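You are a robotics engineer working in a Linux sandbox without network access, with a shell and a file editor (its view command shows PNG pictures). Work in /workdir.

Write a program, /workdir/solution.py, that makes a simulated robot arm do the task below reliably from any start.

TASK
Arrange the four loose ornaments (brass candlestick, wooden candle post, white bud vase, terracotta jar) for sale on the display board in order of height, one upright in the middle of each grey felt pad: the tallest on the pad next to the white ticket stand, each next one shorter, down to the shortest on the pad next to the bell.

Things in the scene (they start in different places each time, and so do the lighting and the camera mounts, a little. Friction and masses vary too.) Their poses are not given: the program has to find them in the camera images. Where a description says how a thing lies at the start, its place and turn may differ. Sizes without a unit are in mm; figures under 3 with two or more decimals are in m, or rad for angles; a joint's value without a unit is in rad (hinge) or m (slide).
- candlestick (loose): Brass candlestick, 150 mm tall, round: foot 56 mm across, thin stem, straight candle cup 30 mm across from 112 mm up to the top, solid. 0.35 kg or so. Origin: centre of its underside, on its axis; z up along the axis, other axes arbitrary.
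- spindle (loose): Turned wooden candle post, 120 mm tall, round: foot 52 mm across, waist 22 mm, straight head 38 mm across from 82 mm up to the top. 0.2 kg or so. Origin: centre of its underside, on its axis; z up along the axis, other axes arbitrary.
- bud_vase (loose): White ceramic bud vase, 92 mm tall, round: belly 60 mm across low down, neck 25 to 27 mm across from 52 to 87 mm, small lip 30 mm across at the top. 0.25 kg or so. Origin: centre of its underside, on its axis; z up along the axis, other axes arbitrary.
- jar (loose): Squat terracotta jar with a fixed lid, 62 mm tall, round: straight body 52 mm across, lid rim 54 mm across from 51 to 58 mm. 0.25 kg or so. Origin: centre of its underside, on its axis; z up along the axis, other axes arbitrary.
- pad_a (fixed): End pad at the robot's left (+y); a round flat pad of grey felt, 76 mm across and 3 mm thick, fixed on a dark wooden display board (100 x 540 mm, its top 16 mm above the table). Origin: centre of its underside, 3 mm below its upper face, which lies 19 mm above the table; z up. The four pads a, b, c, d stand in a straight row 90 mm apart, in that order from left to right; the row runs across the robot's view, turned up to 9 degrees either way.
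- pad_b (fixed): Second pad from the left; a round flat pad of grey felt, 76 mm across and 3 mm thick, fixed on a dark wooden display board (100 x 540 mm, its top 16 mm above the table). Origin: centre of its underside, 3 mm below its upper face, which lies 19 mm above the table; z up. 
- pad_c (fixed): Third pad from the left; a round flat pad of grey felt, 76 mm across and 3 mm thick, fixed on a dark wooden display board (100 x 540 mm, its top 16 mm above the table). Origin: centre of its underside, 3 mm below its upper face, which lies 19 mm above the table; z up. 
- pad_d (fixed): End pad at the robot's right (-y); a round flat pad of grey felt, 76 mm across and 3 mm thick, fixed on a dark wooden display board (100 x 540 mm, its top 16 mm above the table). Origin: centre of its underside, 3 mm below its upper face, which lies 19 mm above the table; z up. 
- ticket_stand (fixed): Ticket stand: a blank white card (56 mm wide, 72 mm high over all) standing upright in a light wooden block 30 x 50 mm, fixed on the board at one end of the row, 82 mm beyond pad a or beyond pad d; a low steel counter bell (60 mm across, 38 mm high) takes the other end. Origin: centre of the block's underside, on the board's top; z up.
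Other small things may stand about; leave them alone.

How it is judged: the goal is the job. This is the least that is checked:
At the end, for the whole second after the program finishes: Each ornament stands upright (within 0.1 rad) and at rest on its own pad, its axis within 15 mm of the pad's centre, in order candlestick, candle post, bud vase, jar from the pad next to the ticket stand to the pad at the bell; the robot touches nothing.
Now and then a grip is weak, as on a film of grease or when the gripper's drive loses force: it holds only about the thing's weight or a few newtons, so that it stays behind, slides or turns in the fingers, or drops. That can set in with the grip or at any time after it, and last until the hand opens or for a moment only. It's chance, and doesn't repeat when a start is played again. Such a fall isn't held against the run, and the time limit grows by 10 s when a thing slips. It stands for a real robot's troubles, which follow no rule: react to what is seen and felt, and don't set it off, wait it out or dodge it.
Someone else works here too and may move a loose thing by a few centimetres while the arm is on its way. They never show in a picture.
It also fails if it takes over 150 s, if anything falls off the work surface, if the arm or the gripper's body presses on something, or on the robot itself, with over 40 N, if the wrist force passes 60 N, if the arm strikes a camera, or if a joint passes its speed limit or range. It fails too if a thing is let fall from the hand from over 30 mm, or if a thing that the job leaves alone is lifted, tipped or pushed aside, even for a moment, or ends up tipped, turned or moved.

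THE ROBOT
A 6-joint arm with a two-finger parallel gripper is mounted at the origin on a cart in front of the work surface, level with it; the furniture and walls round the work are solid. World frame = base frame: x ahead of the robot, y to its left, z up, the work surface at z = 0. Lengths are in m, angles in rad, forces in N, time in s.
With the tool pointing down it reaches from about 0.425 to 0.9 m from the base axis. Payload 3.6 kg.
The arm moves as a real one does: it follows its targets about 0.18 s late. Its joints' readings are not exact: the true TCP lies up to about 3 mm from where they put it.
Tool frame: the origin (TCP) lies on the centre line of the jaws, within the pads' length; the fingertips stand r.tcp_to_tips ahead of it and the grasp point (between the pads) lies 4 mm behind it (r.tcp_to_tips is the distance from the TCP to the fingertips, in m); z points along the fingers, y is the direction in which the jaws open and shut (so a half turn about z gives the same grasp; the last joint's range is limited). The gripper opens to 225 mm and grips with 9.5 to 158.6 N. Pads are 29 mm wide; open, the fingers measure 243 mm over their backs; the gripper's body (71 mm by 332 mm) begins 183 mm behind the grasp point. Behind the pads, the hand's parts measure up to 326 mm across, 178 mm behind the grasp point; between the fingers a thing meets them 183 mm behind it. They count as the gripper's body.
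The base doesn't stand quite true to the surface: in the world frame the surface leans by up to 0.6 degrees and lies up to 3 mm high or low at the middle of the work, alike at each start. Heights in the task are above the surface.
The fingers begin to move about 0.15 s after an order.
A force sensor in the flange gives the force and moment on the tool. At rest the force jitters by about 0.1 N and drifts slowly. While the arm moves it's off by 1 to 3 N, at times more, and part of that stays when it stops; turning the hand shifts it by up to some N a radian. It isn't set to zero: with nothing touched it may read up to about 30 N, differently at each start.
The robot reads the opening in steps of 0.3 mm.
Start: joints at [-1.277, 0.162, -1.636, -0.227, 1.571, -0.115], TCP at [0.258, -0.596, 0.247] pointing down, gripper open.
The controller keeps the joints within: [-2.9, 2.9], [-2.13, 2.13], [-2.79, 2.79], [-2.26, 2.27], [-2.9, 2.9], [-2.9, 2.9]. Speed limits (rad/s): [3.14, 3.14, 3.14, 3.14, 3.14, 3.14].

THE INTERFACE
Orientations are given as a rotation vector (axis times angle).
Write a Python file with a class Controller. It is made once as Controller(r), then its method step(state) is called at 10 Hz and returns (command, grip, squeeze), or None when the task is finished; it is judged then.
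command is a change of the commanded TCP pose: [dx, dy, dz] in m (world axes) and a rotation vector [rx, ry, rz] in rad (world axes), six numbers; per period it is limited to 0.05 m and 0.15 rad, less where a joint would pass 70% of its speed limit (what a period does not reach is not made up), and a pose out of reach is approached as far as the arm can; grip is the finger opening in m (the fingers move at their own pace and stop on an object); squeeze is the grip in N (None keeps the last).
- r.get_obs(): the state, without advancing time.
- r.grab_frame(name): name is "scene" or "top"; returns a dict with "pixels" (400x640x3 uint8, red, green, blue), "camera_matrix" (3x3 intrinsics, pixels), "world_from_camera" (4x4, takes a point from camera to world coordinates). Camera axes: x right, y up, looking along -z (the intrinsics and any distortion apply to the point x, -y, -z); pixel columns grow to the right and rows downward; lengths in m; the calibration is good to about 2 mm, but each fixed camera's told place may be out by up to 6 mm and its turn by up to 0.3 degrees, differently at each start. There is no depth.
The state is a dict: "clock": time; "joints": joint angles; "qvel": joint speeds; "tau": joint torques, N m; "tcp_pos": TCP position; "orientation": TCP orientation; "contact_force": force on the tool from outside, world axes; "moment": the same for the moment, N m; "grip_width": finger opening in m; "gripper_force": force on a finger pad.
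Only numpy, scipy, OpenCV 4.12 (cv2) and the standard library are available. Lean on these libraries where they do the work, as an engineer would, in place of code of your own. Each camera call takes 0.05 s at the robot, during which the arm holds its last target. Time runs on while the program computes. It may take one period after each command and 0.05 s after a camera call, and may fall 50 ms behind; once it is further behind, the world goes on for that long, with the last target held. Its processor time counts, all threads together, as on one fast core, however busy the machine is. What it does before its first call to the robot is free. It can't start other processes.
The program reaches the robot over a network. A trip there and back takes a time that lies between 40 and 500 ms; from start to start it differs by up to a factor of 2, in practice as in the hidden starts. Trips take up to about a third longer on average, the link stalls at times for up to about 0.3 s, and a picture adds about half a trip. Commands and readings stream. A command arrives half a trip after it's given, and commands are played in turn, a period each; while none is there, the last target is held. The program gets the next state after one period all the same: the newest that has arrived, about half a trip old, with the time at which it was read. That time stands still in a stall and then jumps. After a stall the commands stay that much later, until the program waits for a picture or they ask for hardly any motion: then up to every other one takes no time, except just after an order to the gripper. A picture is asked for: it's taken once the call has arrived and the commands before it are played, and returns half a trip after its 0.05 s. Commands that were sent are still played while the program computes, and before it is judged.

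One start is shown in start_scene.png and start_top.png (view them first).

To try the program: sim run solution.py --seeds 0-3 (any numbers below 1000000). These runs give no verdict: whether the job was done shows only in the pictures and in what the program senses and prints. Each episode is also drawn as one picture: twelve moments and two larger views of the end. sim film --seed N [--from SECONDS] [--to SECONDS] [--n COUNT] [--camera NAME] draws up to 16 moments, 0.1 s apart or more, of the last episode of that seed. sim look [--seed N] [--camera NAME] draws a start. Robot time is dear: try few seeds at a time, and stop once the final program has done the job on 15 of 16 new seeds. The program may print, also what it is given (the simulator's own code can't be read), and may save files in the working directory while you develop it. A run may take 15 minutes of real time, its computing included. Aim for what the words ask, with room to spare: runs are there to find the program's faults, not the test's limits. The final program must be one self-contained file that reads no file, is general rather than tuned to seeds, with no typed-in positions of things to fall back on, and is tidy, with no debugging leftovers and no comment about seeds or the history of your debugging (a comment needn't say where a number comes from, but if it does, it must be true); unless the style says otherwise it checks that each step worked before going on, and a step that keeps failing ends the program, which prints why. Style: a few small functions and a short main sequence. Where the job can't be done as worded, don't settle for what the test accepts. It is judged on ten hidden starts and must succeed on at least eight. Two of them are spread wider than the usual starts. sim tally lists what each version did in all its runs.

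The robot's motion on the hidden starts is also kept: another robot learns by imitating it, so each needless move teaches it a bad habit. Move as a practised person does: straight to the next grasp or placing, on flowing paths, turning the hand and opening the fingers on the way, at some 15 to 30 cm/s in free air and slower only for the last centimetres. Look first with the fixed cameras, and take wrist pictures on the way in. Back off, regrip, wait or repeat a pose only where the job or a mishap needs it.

View /workdir/start_scene.png

View /workdir/start_top.png

```bash
cd /workdir; ls -la; sim --help; sim run --help; sim look --help; nproc; python3 -V
```

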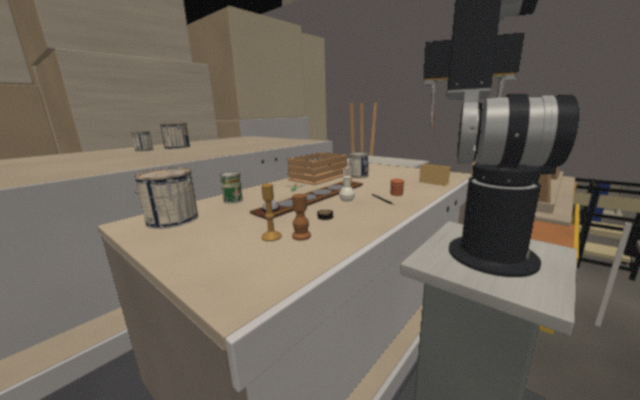

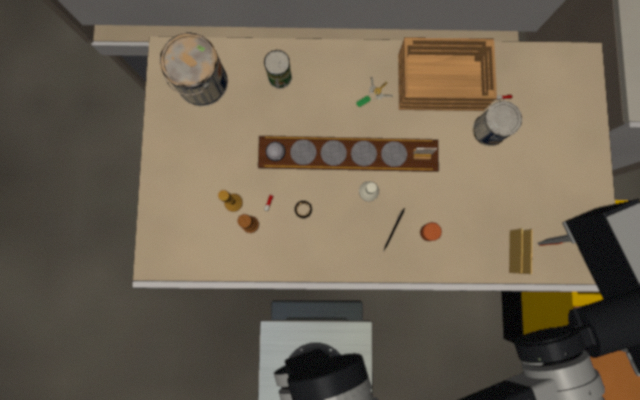

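```text
total 692
drwxr-xr-x  3 agent agent   4096 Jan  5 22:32 .
drwxr-xr-x 23 root  root    4096 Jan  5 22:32 ..
drwxr-xr-x  2 agent agent   4096 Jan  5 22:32 pics
-rw-r--r--  1 agent agent 363835 Jan  1  1970 start_scene.png
-rw-r--r--  1 agent agent 328199 Jan  1  1970 start_top.png
usage: sim [-h] {run,look,film,tally} ...

positional arguments:
  {run,look,film,tally}

options:
  -h, --help            show this help message and exit
usage: sim run [-h] [--seeds SEEDS] [--film] program

positional arguments:
  program

options:
  -h, --help     show this help message and exit
  --seeds SEEDS
  --film
usage: sim look [-h] [--seed SEED] [--camera CAMERA]

options:
  -h, --help       show this help message and exit
  --seed SEED
  --camera CAMERA
4
Python 3.13.15
```

```bash
cd /workdir; mkdir -p data; cat > grab.py <<'E'
import numpy as np, pickle, time, os
class Controller:
    def __init__(s,r):
        s.r=r
    def step(s,st):
        r=s.r
        d={'st':st}
        for n in ('top','scene'):
            d[n]=r.grab_frame(n); d['t'+n]=r.get_obs()['clock']
        d['top2']=r.grab_frame('top')
        k=len(os.listdir('data'))
        pickle.dump(d,open('data/%d_%d.pkl'%(k,int(d['top']['pixels'].sum())),'wb'))
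        print(k,int(d['top']['pixels'].sum()),r.tcp_to_tips,[a for a in dir(r) if a[0]!='_'],st['clock'],d['ttop'],d['tscene'])
        if k==0:
            print(st)
            for n in ('top','scene'): print({a:b for a,b in d[n].items() if a!='pixels'})
        return None
E
time sim run grab.py --seeds 0-11; ls pics data; sim tally
```

```text
seed 0: ran (1.8 s)
  peaks (forces smoothed over 0.04 s; joint_speed as a share of its limit): {'wrist_N': 0.29, 'joint_speed': 0.0}
  printed:
    1 81956157 0.008 ['Unreachable', 'get_obs', 'grab_frame', 'tcp_to_tips'] 0.0 0.1333 0.2917
seed 1: ran (1.87 s)
  peaks (forces smoothed over 0.04 s; joint_speed as a share of its limit): {'wrist_N': 0.29, 'joint_speed': 0.0}
  printed:
    3 78757598 0.008 ['Unreachable', 'get_obs', 'grab_frame', 'tcp_to_tips'] 0.0 0.15 0.3417
seed 2: ran (2.0 s)
  peaks (forces smoothed over 0.04 s; joint_speed as a share of its limit): {'wrist_N': 0.29, 'joint_speed': 0.0}
  printed:
    2 82139852 0.008 ['Unreachable', 'get_obs', 'grab_frame', 'tcp_to_tips'] 0.0 0.175 0.4083
seed 3: ran (1.9 s)
  peaks (forces smoothed over 0.04 s; joint_speed as a share of its limit): {'wrist_N': 0.29, 'joint_speed': 0.0}
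  printed:
    0 80572063 0.008 ['Unreachable', 'get_obs', 'grab_frame', 'tcp_to_tips'] 0.0 0.15 0.35
    {'clock': 0.0, 'joints': array([-1.27728144,  0.16184997, -1.63631188, -0.22642188,  1.57084568,
           -0.11530074]), 'qvel': array([-8.03478688e-04,  7.35744874e-04, -7.84728431e-05,  7.80252441e-04,
           -3.53965709e-04, -1.02232577e-03]), 'tau': array([-3.85550533e-01, -5.07602326e+01,  4.08269653e+01, -1.10834321e+01,
           -2.30735575e-02, -7.81738357e-04]), 'tcp_pos': array([ 0.25833839, -0.59616377,  0.24601763]), 'orientation': array([-2.62558082e+00,  1.72391656e+00,  1.08730167e-03]), 'contact_force': array([ 6.22958053, -0.04841381,  0.53612654]), 'moment': array([-0.0165004 , -0.07851923,  0.05945376]), 'gripper_force': 0.0, 'grip_width': 0.224924}
    {'camera_matrix': array([[463.73500953,   0.        , 325.36659158],
           [  0.        , 463.73500953, 196.70119756],
           [  0.        ,   0.        ,   1.        ]]), 'world_from_camera': array([[-0.01239366,  0.99191901, -0.12626586,  0.3219807 ],
           [-0.99987365, -0.01355091, -0.00831031, -0.02122408],
           [-0.00995417,  0.12614691,  0.99196163,  1.36772535],
           [ 0.        ,  0.        ,  0.        ,  1.        ]])}
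    {'camera_matrix': array([[285.64560788,   0.        , 324.89149334],
           [  0.        , 285.64560788, 198.06976159],
           [  0.        ,   0.        ,   1.        ]]), 'world_from_camera': array([[-0.75207232,  0.20285578, -0.62708593, -0.10539586],
           [-0.65891451, -0.21006016,  0.72229246,  0.69064143],
           [ 0.01479543,  0.95641218,  0.29164505,  0.33588702],
           [ 0.        ,  0.        ,  0.        ,  1.        ]])}
seed 4: ran (1.84 s)
  peaks (forces smoothed over 0.04 s; joint_speed as a share of its limit): {'wrist_N': 0.29, 'joint_speed': 0.0}
  printed:
    4 75366788 0.008 ['Unreachable', 'get_obs', 'grab_frame', 'tcp_to_tips'] 0.0 0.1417 0.3167
seed 5: ran (1.92 s)
  peaks (forces smoothed over 0.04 s; joint_speed as a share of its limit): {'wrist_N': 0.29, 'joint_speed': 0.0}
  printed:
    6 75867634 0.008 ['Unreachable', 'get_obs', 'grab_frame', 'tcp_to_tips'] 0.0 0.1583 0.3667
seed 6: ran (2.02 s)
  peaks (forces smoothed over 0.04 s; joint_speed as a share of its limit): {'wrist_N': 0.29, 'joint_speed': 0.0}
  printed:
    7 74731045 0.008 ['Unreachable', 'get_obs', 'grab_frame', 'tcp_to_tips'] 0.0 0.1833 0.425
seed 7: ran (1.91 s)
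  peaks (forces smoothed over 0.04 s; joint_speed as a share of its limit): {'wrist_N': 0.29, 'joint_speed': 0.0}
  printed:
    5 77024559 0.008 ['Unreachable', 'get_obs', 'grab_frame', 'tcp_to_tips'] 0.0 0.15 0.35
seed 8: ran (2.08 s)
  peaks (forces smoothed over 0.04 s; joint_speed as a share of its limit): {'wrist_N': 0.29, 'joint_speed': 0.0}
  printed:
    11 77866814 0.008 ['Unreachable', 'get_obs', 'grab_frame', 'tcp_to_tips'] 0.0 0.2 0.4583
seed 9: ran (1.97 s)
  peaks (forces smoothed over 0.04 s; joint_speed as a share of its limit): {'wrist_N': 0.29, 'joint_speed': 0.0}
  printed:
    10 76324060 0.008 ['Unreachable', 'get_obs', 'grab_frame', 'tcp_to_tips'] 0.0 0.1667 0.3833
seed 10: ran (1.85 s)
  peaks (forces smoothed over 0.04 s; joint_speed as a share of its limit): {'wrist_N': 0.29, 'joint_speed': 0.0}
  printed:
    9 85865024 0.008 ['Unreachable', 'get_obs', 'grab_frame', 'tcp_to_tips'] 0.0 0.1417 0.325
seed 11: ran (1.96 s)
  peaks (forces smoothed over 0.04 s; joint_speed as a share of its limit): {'wrist_N': 0.29, 'joint_speed': 0.0}
  printed:
    8 76265671 0.008 ['Unreachable', 'get_obs', 'grab_frame', 'tcp_to_tips'] 0.0 0.1667 0.3833
12 run
data:
0_80572063.pkl
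10_76324060.pkl
11_77866814.pkl
1_81956157.pkl
2_82139852.pkl
3_78757598.pkl
4_75366788.pkl
5_77024559.pkl
6_75867634.pkl
7_74731045.pkl
8_76265671.pkl
9_85865024.pkl

pics:
version 1, grab.py: 12 runs, on seeds 0-11; peak wrist force 0 N, highest fall 0 mm, largest shift of a thing to be left alone 0 mm
The program as it stands hasn't run.

real	0m12.243s
user	0m0.029s
sys	0m0.004s
```

```bash
cd /workdir; cat > mont.py <<'E'
import pickle,glob,cv2,numpy as np
fs=sorted(glob.glob('data/*.pkl'),key=lambda f:int(f[5:].split('_')[0]))
D=[pickle.load(open(f,'rb')) for f in fs]
def grid(ims,c): return np.vstack([np.hstack(ims[i:i+c]) for i in range(0,len(ims),c)])
if __name__=='__main__':
    cv2.imwrite('m_top.png',grid([d['top']['pixels'][...,::-1] for d in D],3))
    cv2.imwrite('m_scene.png',grid([cv2.resize(d['scene']['pixels'][100:300,160:480,::-1],None,fx=2,fy=2,interpolation=cv2.INTER_CUBIC) for d in D],3))
    cv2.imwrite('m_z.png',grid([cv2.resize(d['top']['pixels'][90:290,170:490,::-1],None,fx=3,fy=3,interpolation=cv2.INTER_CUBIC) for d in D[:4]],2))
    for d in D: print(d['top']['world_from_camera'][:3,3],d['scene']['world_from_camera'][:3,3],d['top']['camera_matrix'][0],d['scene']['camera_matrix'][0],list(d['top']), (d['top']['pixels'].astype(float)-d['top2']['pixels']).std())
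E
python3 mont.py
```

View /workdir/m_top.png

View /workdir/m_scene.png

View /workdir/m_z.png

```text
[ 0.3219807  -0.02122408  1.36772535] [-0.10539586  0.69064143  0.33588702] [463.73500953   0.         325.36659158] [285.64560788   0.         324.89149334] ['pixels', 'camera_matrix', 'world_from_camera'] 1.9120718774160437
[ 0.32078038 -0.00247288  1.3485236 ] [-0.11021813  0.67933893  0.32294136] [463.73500953   0.         325.36659158] [285.64560788   0.         324.89149334] ['pixels', 'camera_matrix', 'world_from_camera'] 1.84280284683298
[ 0.30670468 -0.02082677  1.37273299] [-0.11492681  0.67898997  0.33150778] [463.73500953   0.         325.36659158] [285.64560788   0.         324.89149334] ['pixels', 'camera_matrix', 'world_from_camera'] 1.8732357298542524
[ 0.32057962 -0.0131377   1.3439778 ] [-0.09406111  0.69770799  0.32579782] [463.73500953   0.         325.36659158] [285.64560788   0.         324.89149334] ['pixels', 'camera_matrix', 'world_from_camera'] 1.9533108513029784
[ 0.32248165 -0.01392     1.34050944] [-0.09948949  0.70203942  0.34719805] [463.73500953   0.         325.36659158] [285.64560788   0.         324.89149334] ['pixels', 'camera_matrix', 'world_from_camera'] 1.9567238315976767
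[ 0.32132465 -0.00288469  1.33963798] [-0.12340592  0.68596505  0.32121248] [463.73500953   0.         325.36659158] [285.64560788   0.         324.89149334] ['pixels', 'camera_matrix', 'world_from_camera'] 1.972584337178885
[ 0.29571016 -0.01453323  1.3717697 ] [-0.10522035  0.70735619  0.32561358] [463.73500953   0.         325.36659158] [285.64560788   0.         324.89149334] ['pixels', 'camera_matrix', 'world_from_camera'] 1.9544305656198158
[ 0.30361381 -0.03244525  1.36892228] [-0.09275921  0.70771006  0.34923795] [463.73500953   0.         325.36659158] [285.64560788   0.         324.89149334] ['pixels', 'camera_matrix', 'world_from_camera'] 1.8366192428452595
[ 0.29811769 -0.01621211  1.34177658] [-0.1230216   0.70295775  0.34393017] [463.73500953   0.         325.36659158] [285.64560788   0.         324.89149334] ['pixels', 'camera_matrix', 'world_from_camera'] 1.9022027822829675
[ 0.30964605 -0.01864274  1.37425682] [-0.12337695  0.70050018  0.32187391] [463.73500953   0.         325.36659158] [285.64560788   0.         324.89149334] ['pixels', 'camera_matrix', 'world_from_camera'] 1.8173607622041885
[ 0.29254716 -0.01944755  1.36995727] [-0.11305992  0.7111901   0.32310887] [463.73500953   0.         325.36659158] [285.64560788   0.         324.89149334] ['pixels', 'camera_matrix', 'world_from_camera'] 1.9204559278594828
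[ 0.29599988 -0.00775639  1.36292679] [-0.12552033  0.696304    0.34397566] [463.73500953   0.         325.36659158] [285.64560788   0.         324.89149334] ['pixels', 'camera_matrix', 'world_from_camera'] 1.9495987201307143
```

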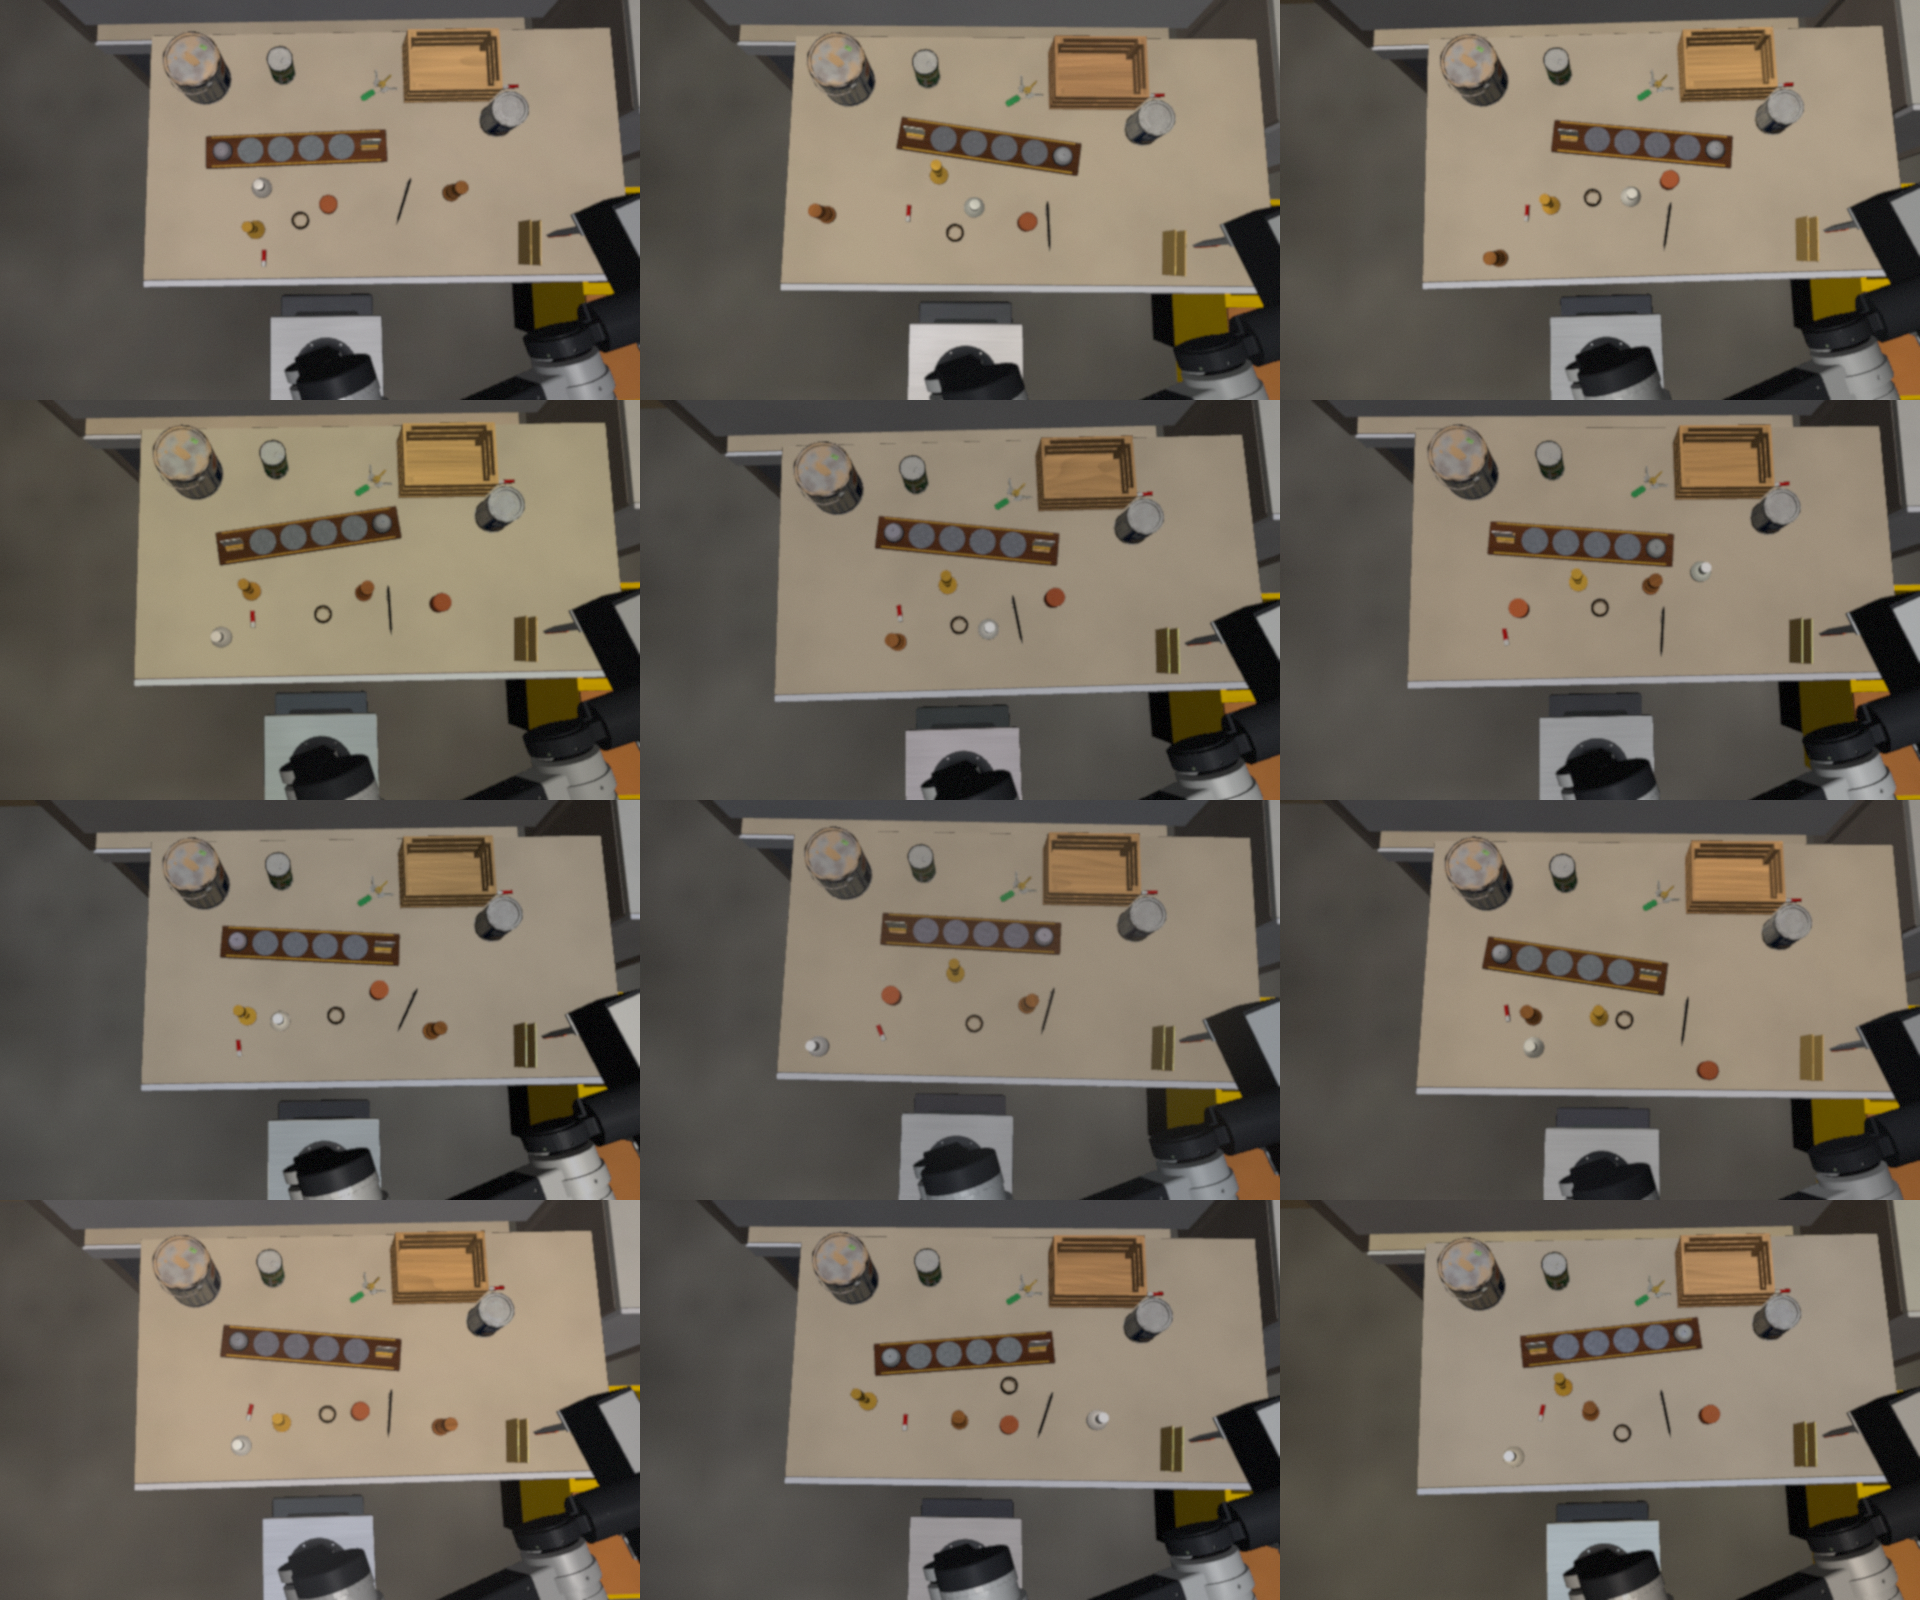

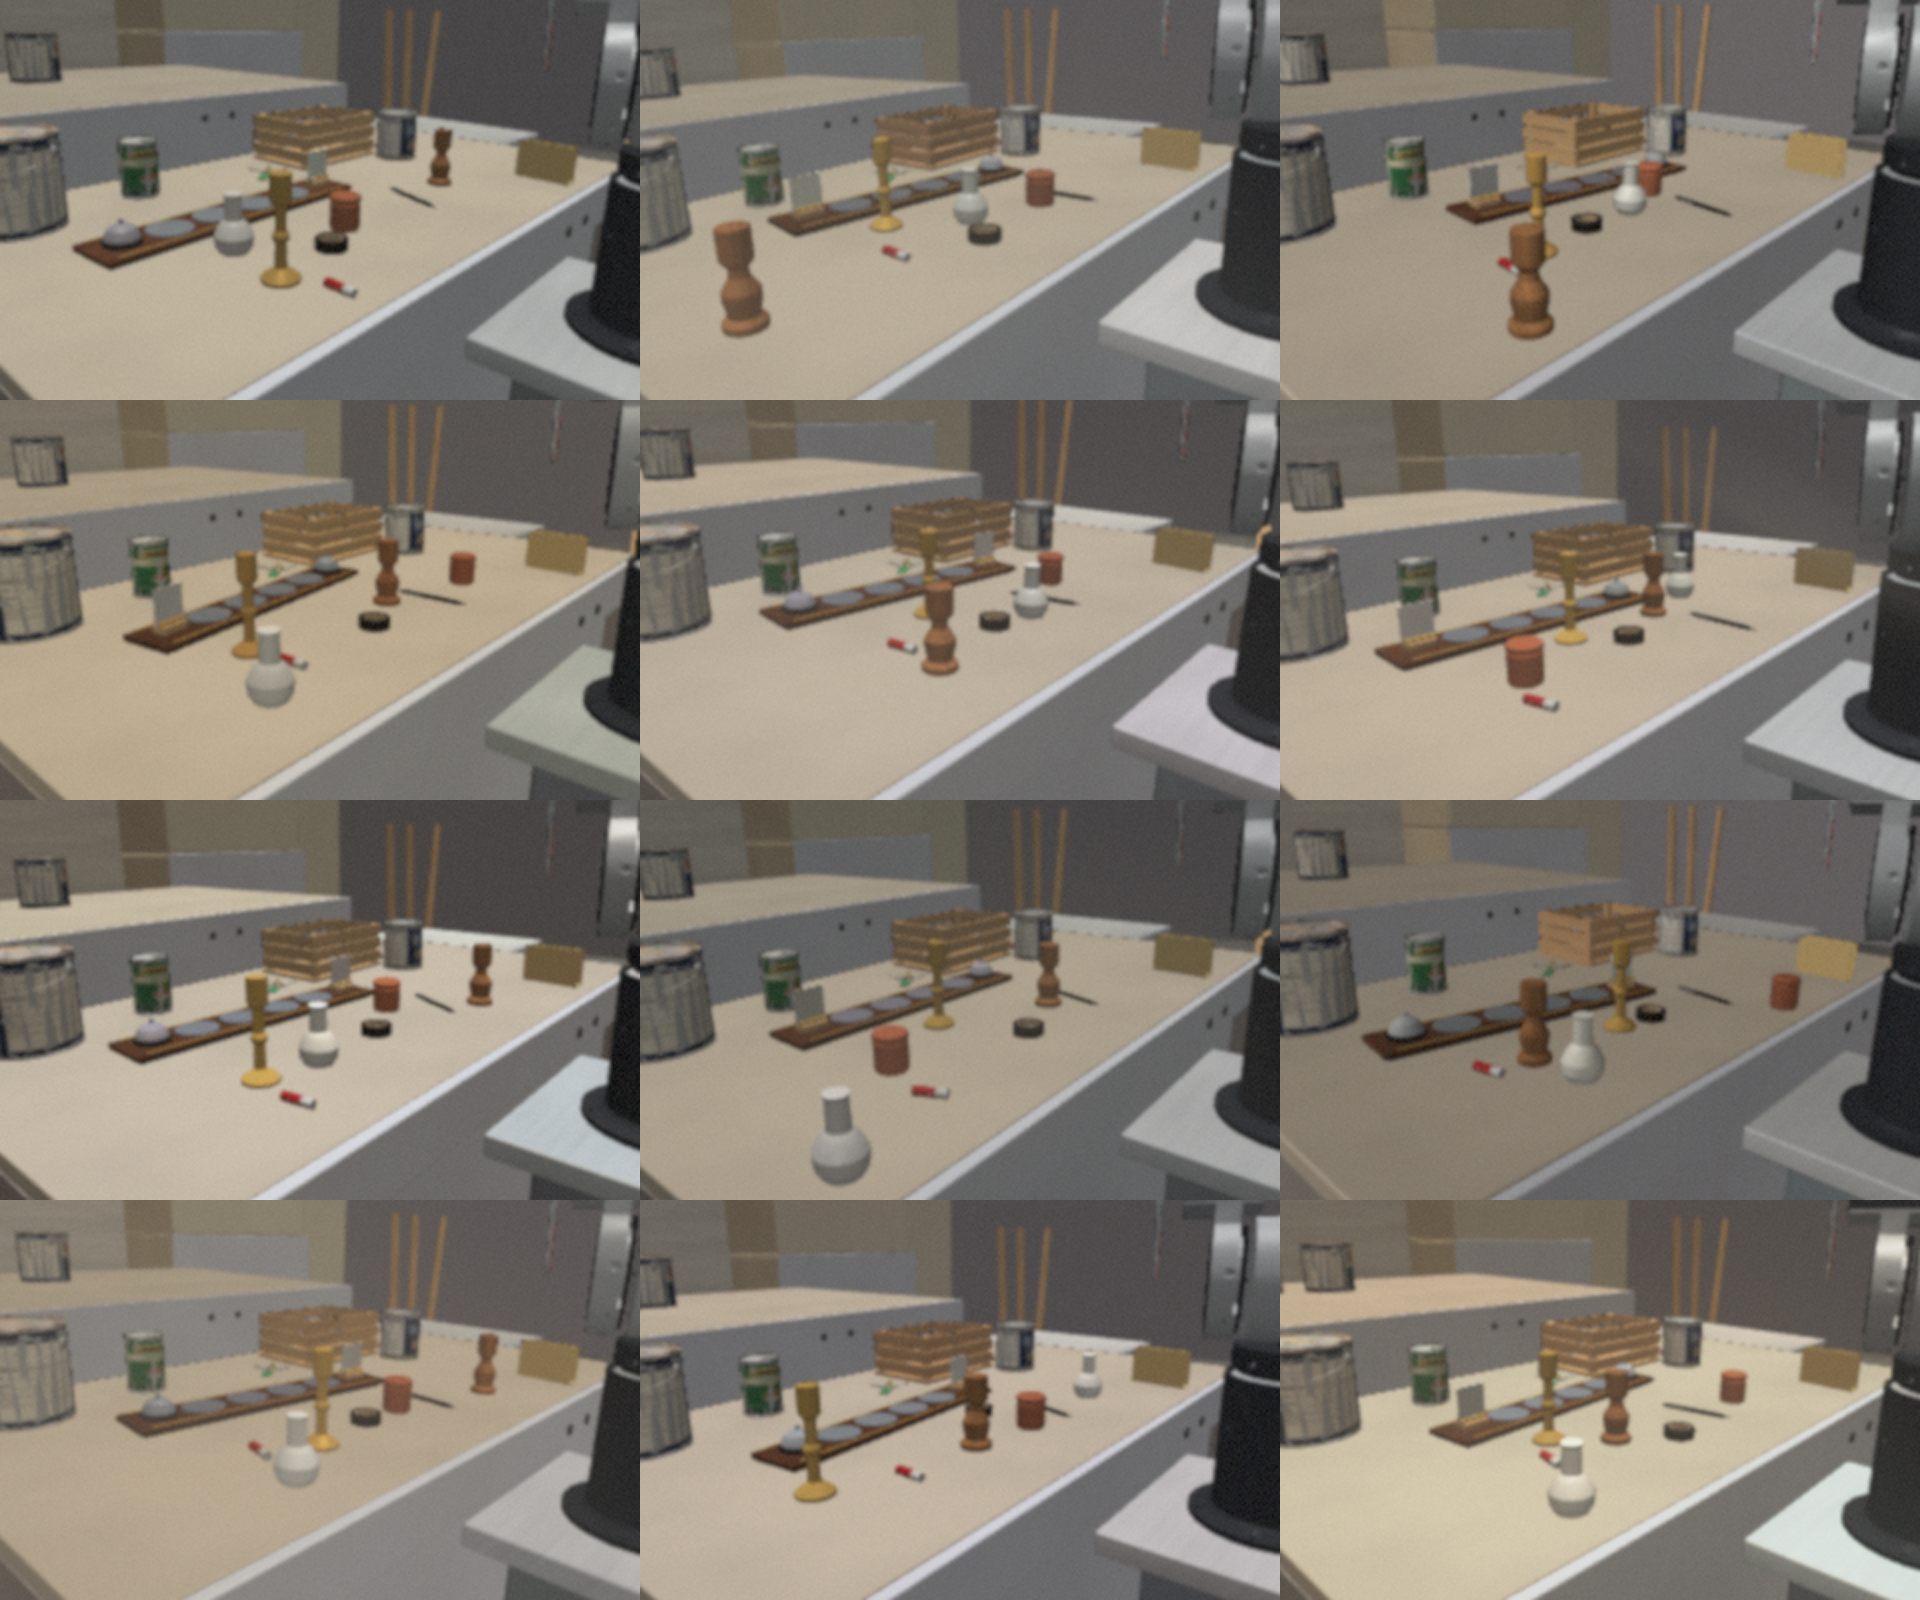

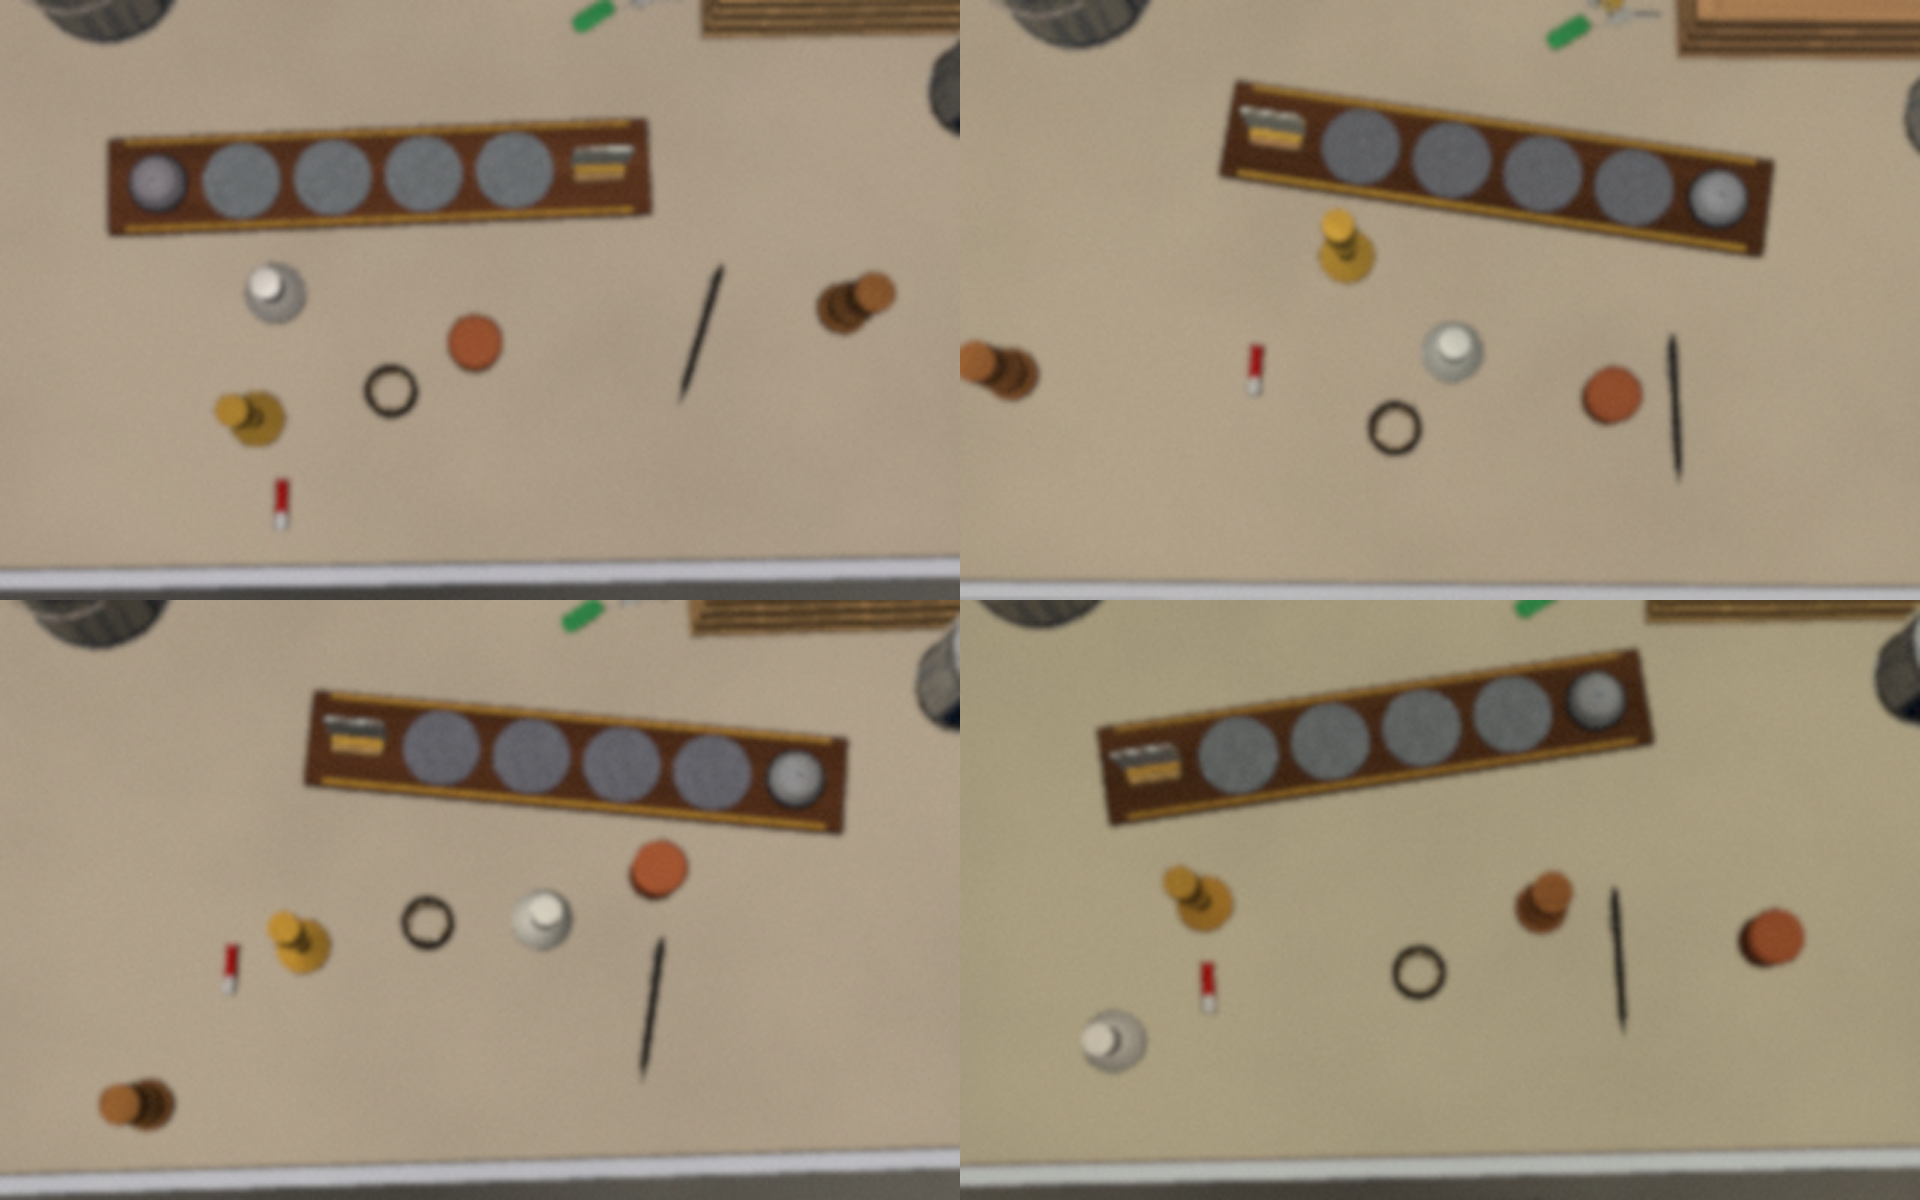

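```bash
cd /workdir; cat > z.py <<'E'
from mont import *
def crop(k,x,y): 
    u=160+(x%640)//2; v=100+(y%400)//2
    return cv2.resize(D[k]['scene']['pixels'][v-36:v+36,u-22:u+22,::-1],None,fx=10,fy=10,interpolation=cv2.INTER_CUBIC)
cv2.imwrite('z.png',np.hstack([crop(10,812,1440),crop(1,740,278),crop(7,840,1135),crop(5,1524,660)]))
def back(f,uv,z):
    K=f['camera_matrix'];T=f['world_from_camera']
    d=T[:3,:3]@(np.linalg.solve(K,[*uv,1])*[1,-1,-1]); return T[:3,3]+d*(z-T[2,3])/d[2]
P=[]
for d in D:
    im=d['top']['pixels'].astype(float)
    g=np.clip((im[...,1]-im[...,0])[70:125,340:390]-10,0,None)
    m=cv2.moments(g); P.append(back(d['top'],(340+m['m10']/m['m00'],70+m['m01']/m['m00']),0))
P=np.array(P);print(np.round((P-P.mean(0))*1000,1))
E
python3 z.py
```

View /workdir/z.png

```text
[[ 0.9 -4.7  0. ]
 [ 3.9 -1.2  0. ]
 [ 6.5  0.8 -0. ]
 [-4.6  7.1  0. ]
 [-6.3  2.9  0. ]
 [ 0.1  0.2  0. ]
 [-0.7 -1.4  0. ]
 [ 0.8 -0.4  0. ]
 [-7.8 -0.8  0. ]
 [-0.4  1.8  0. ]
 [ 7.1  0.3  0. ]
 [ 0.7 -4.4  0. ]]
```

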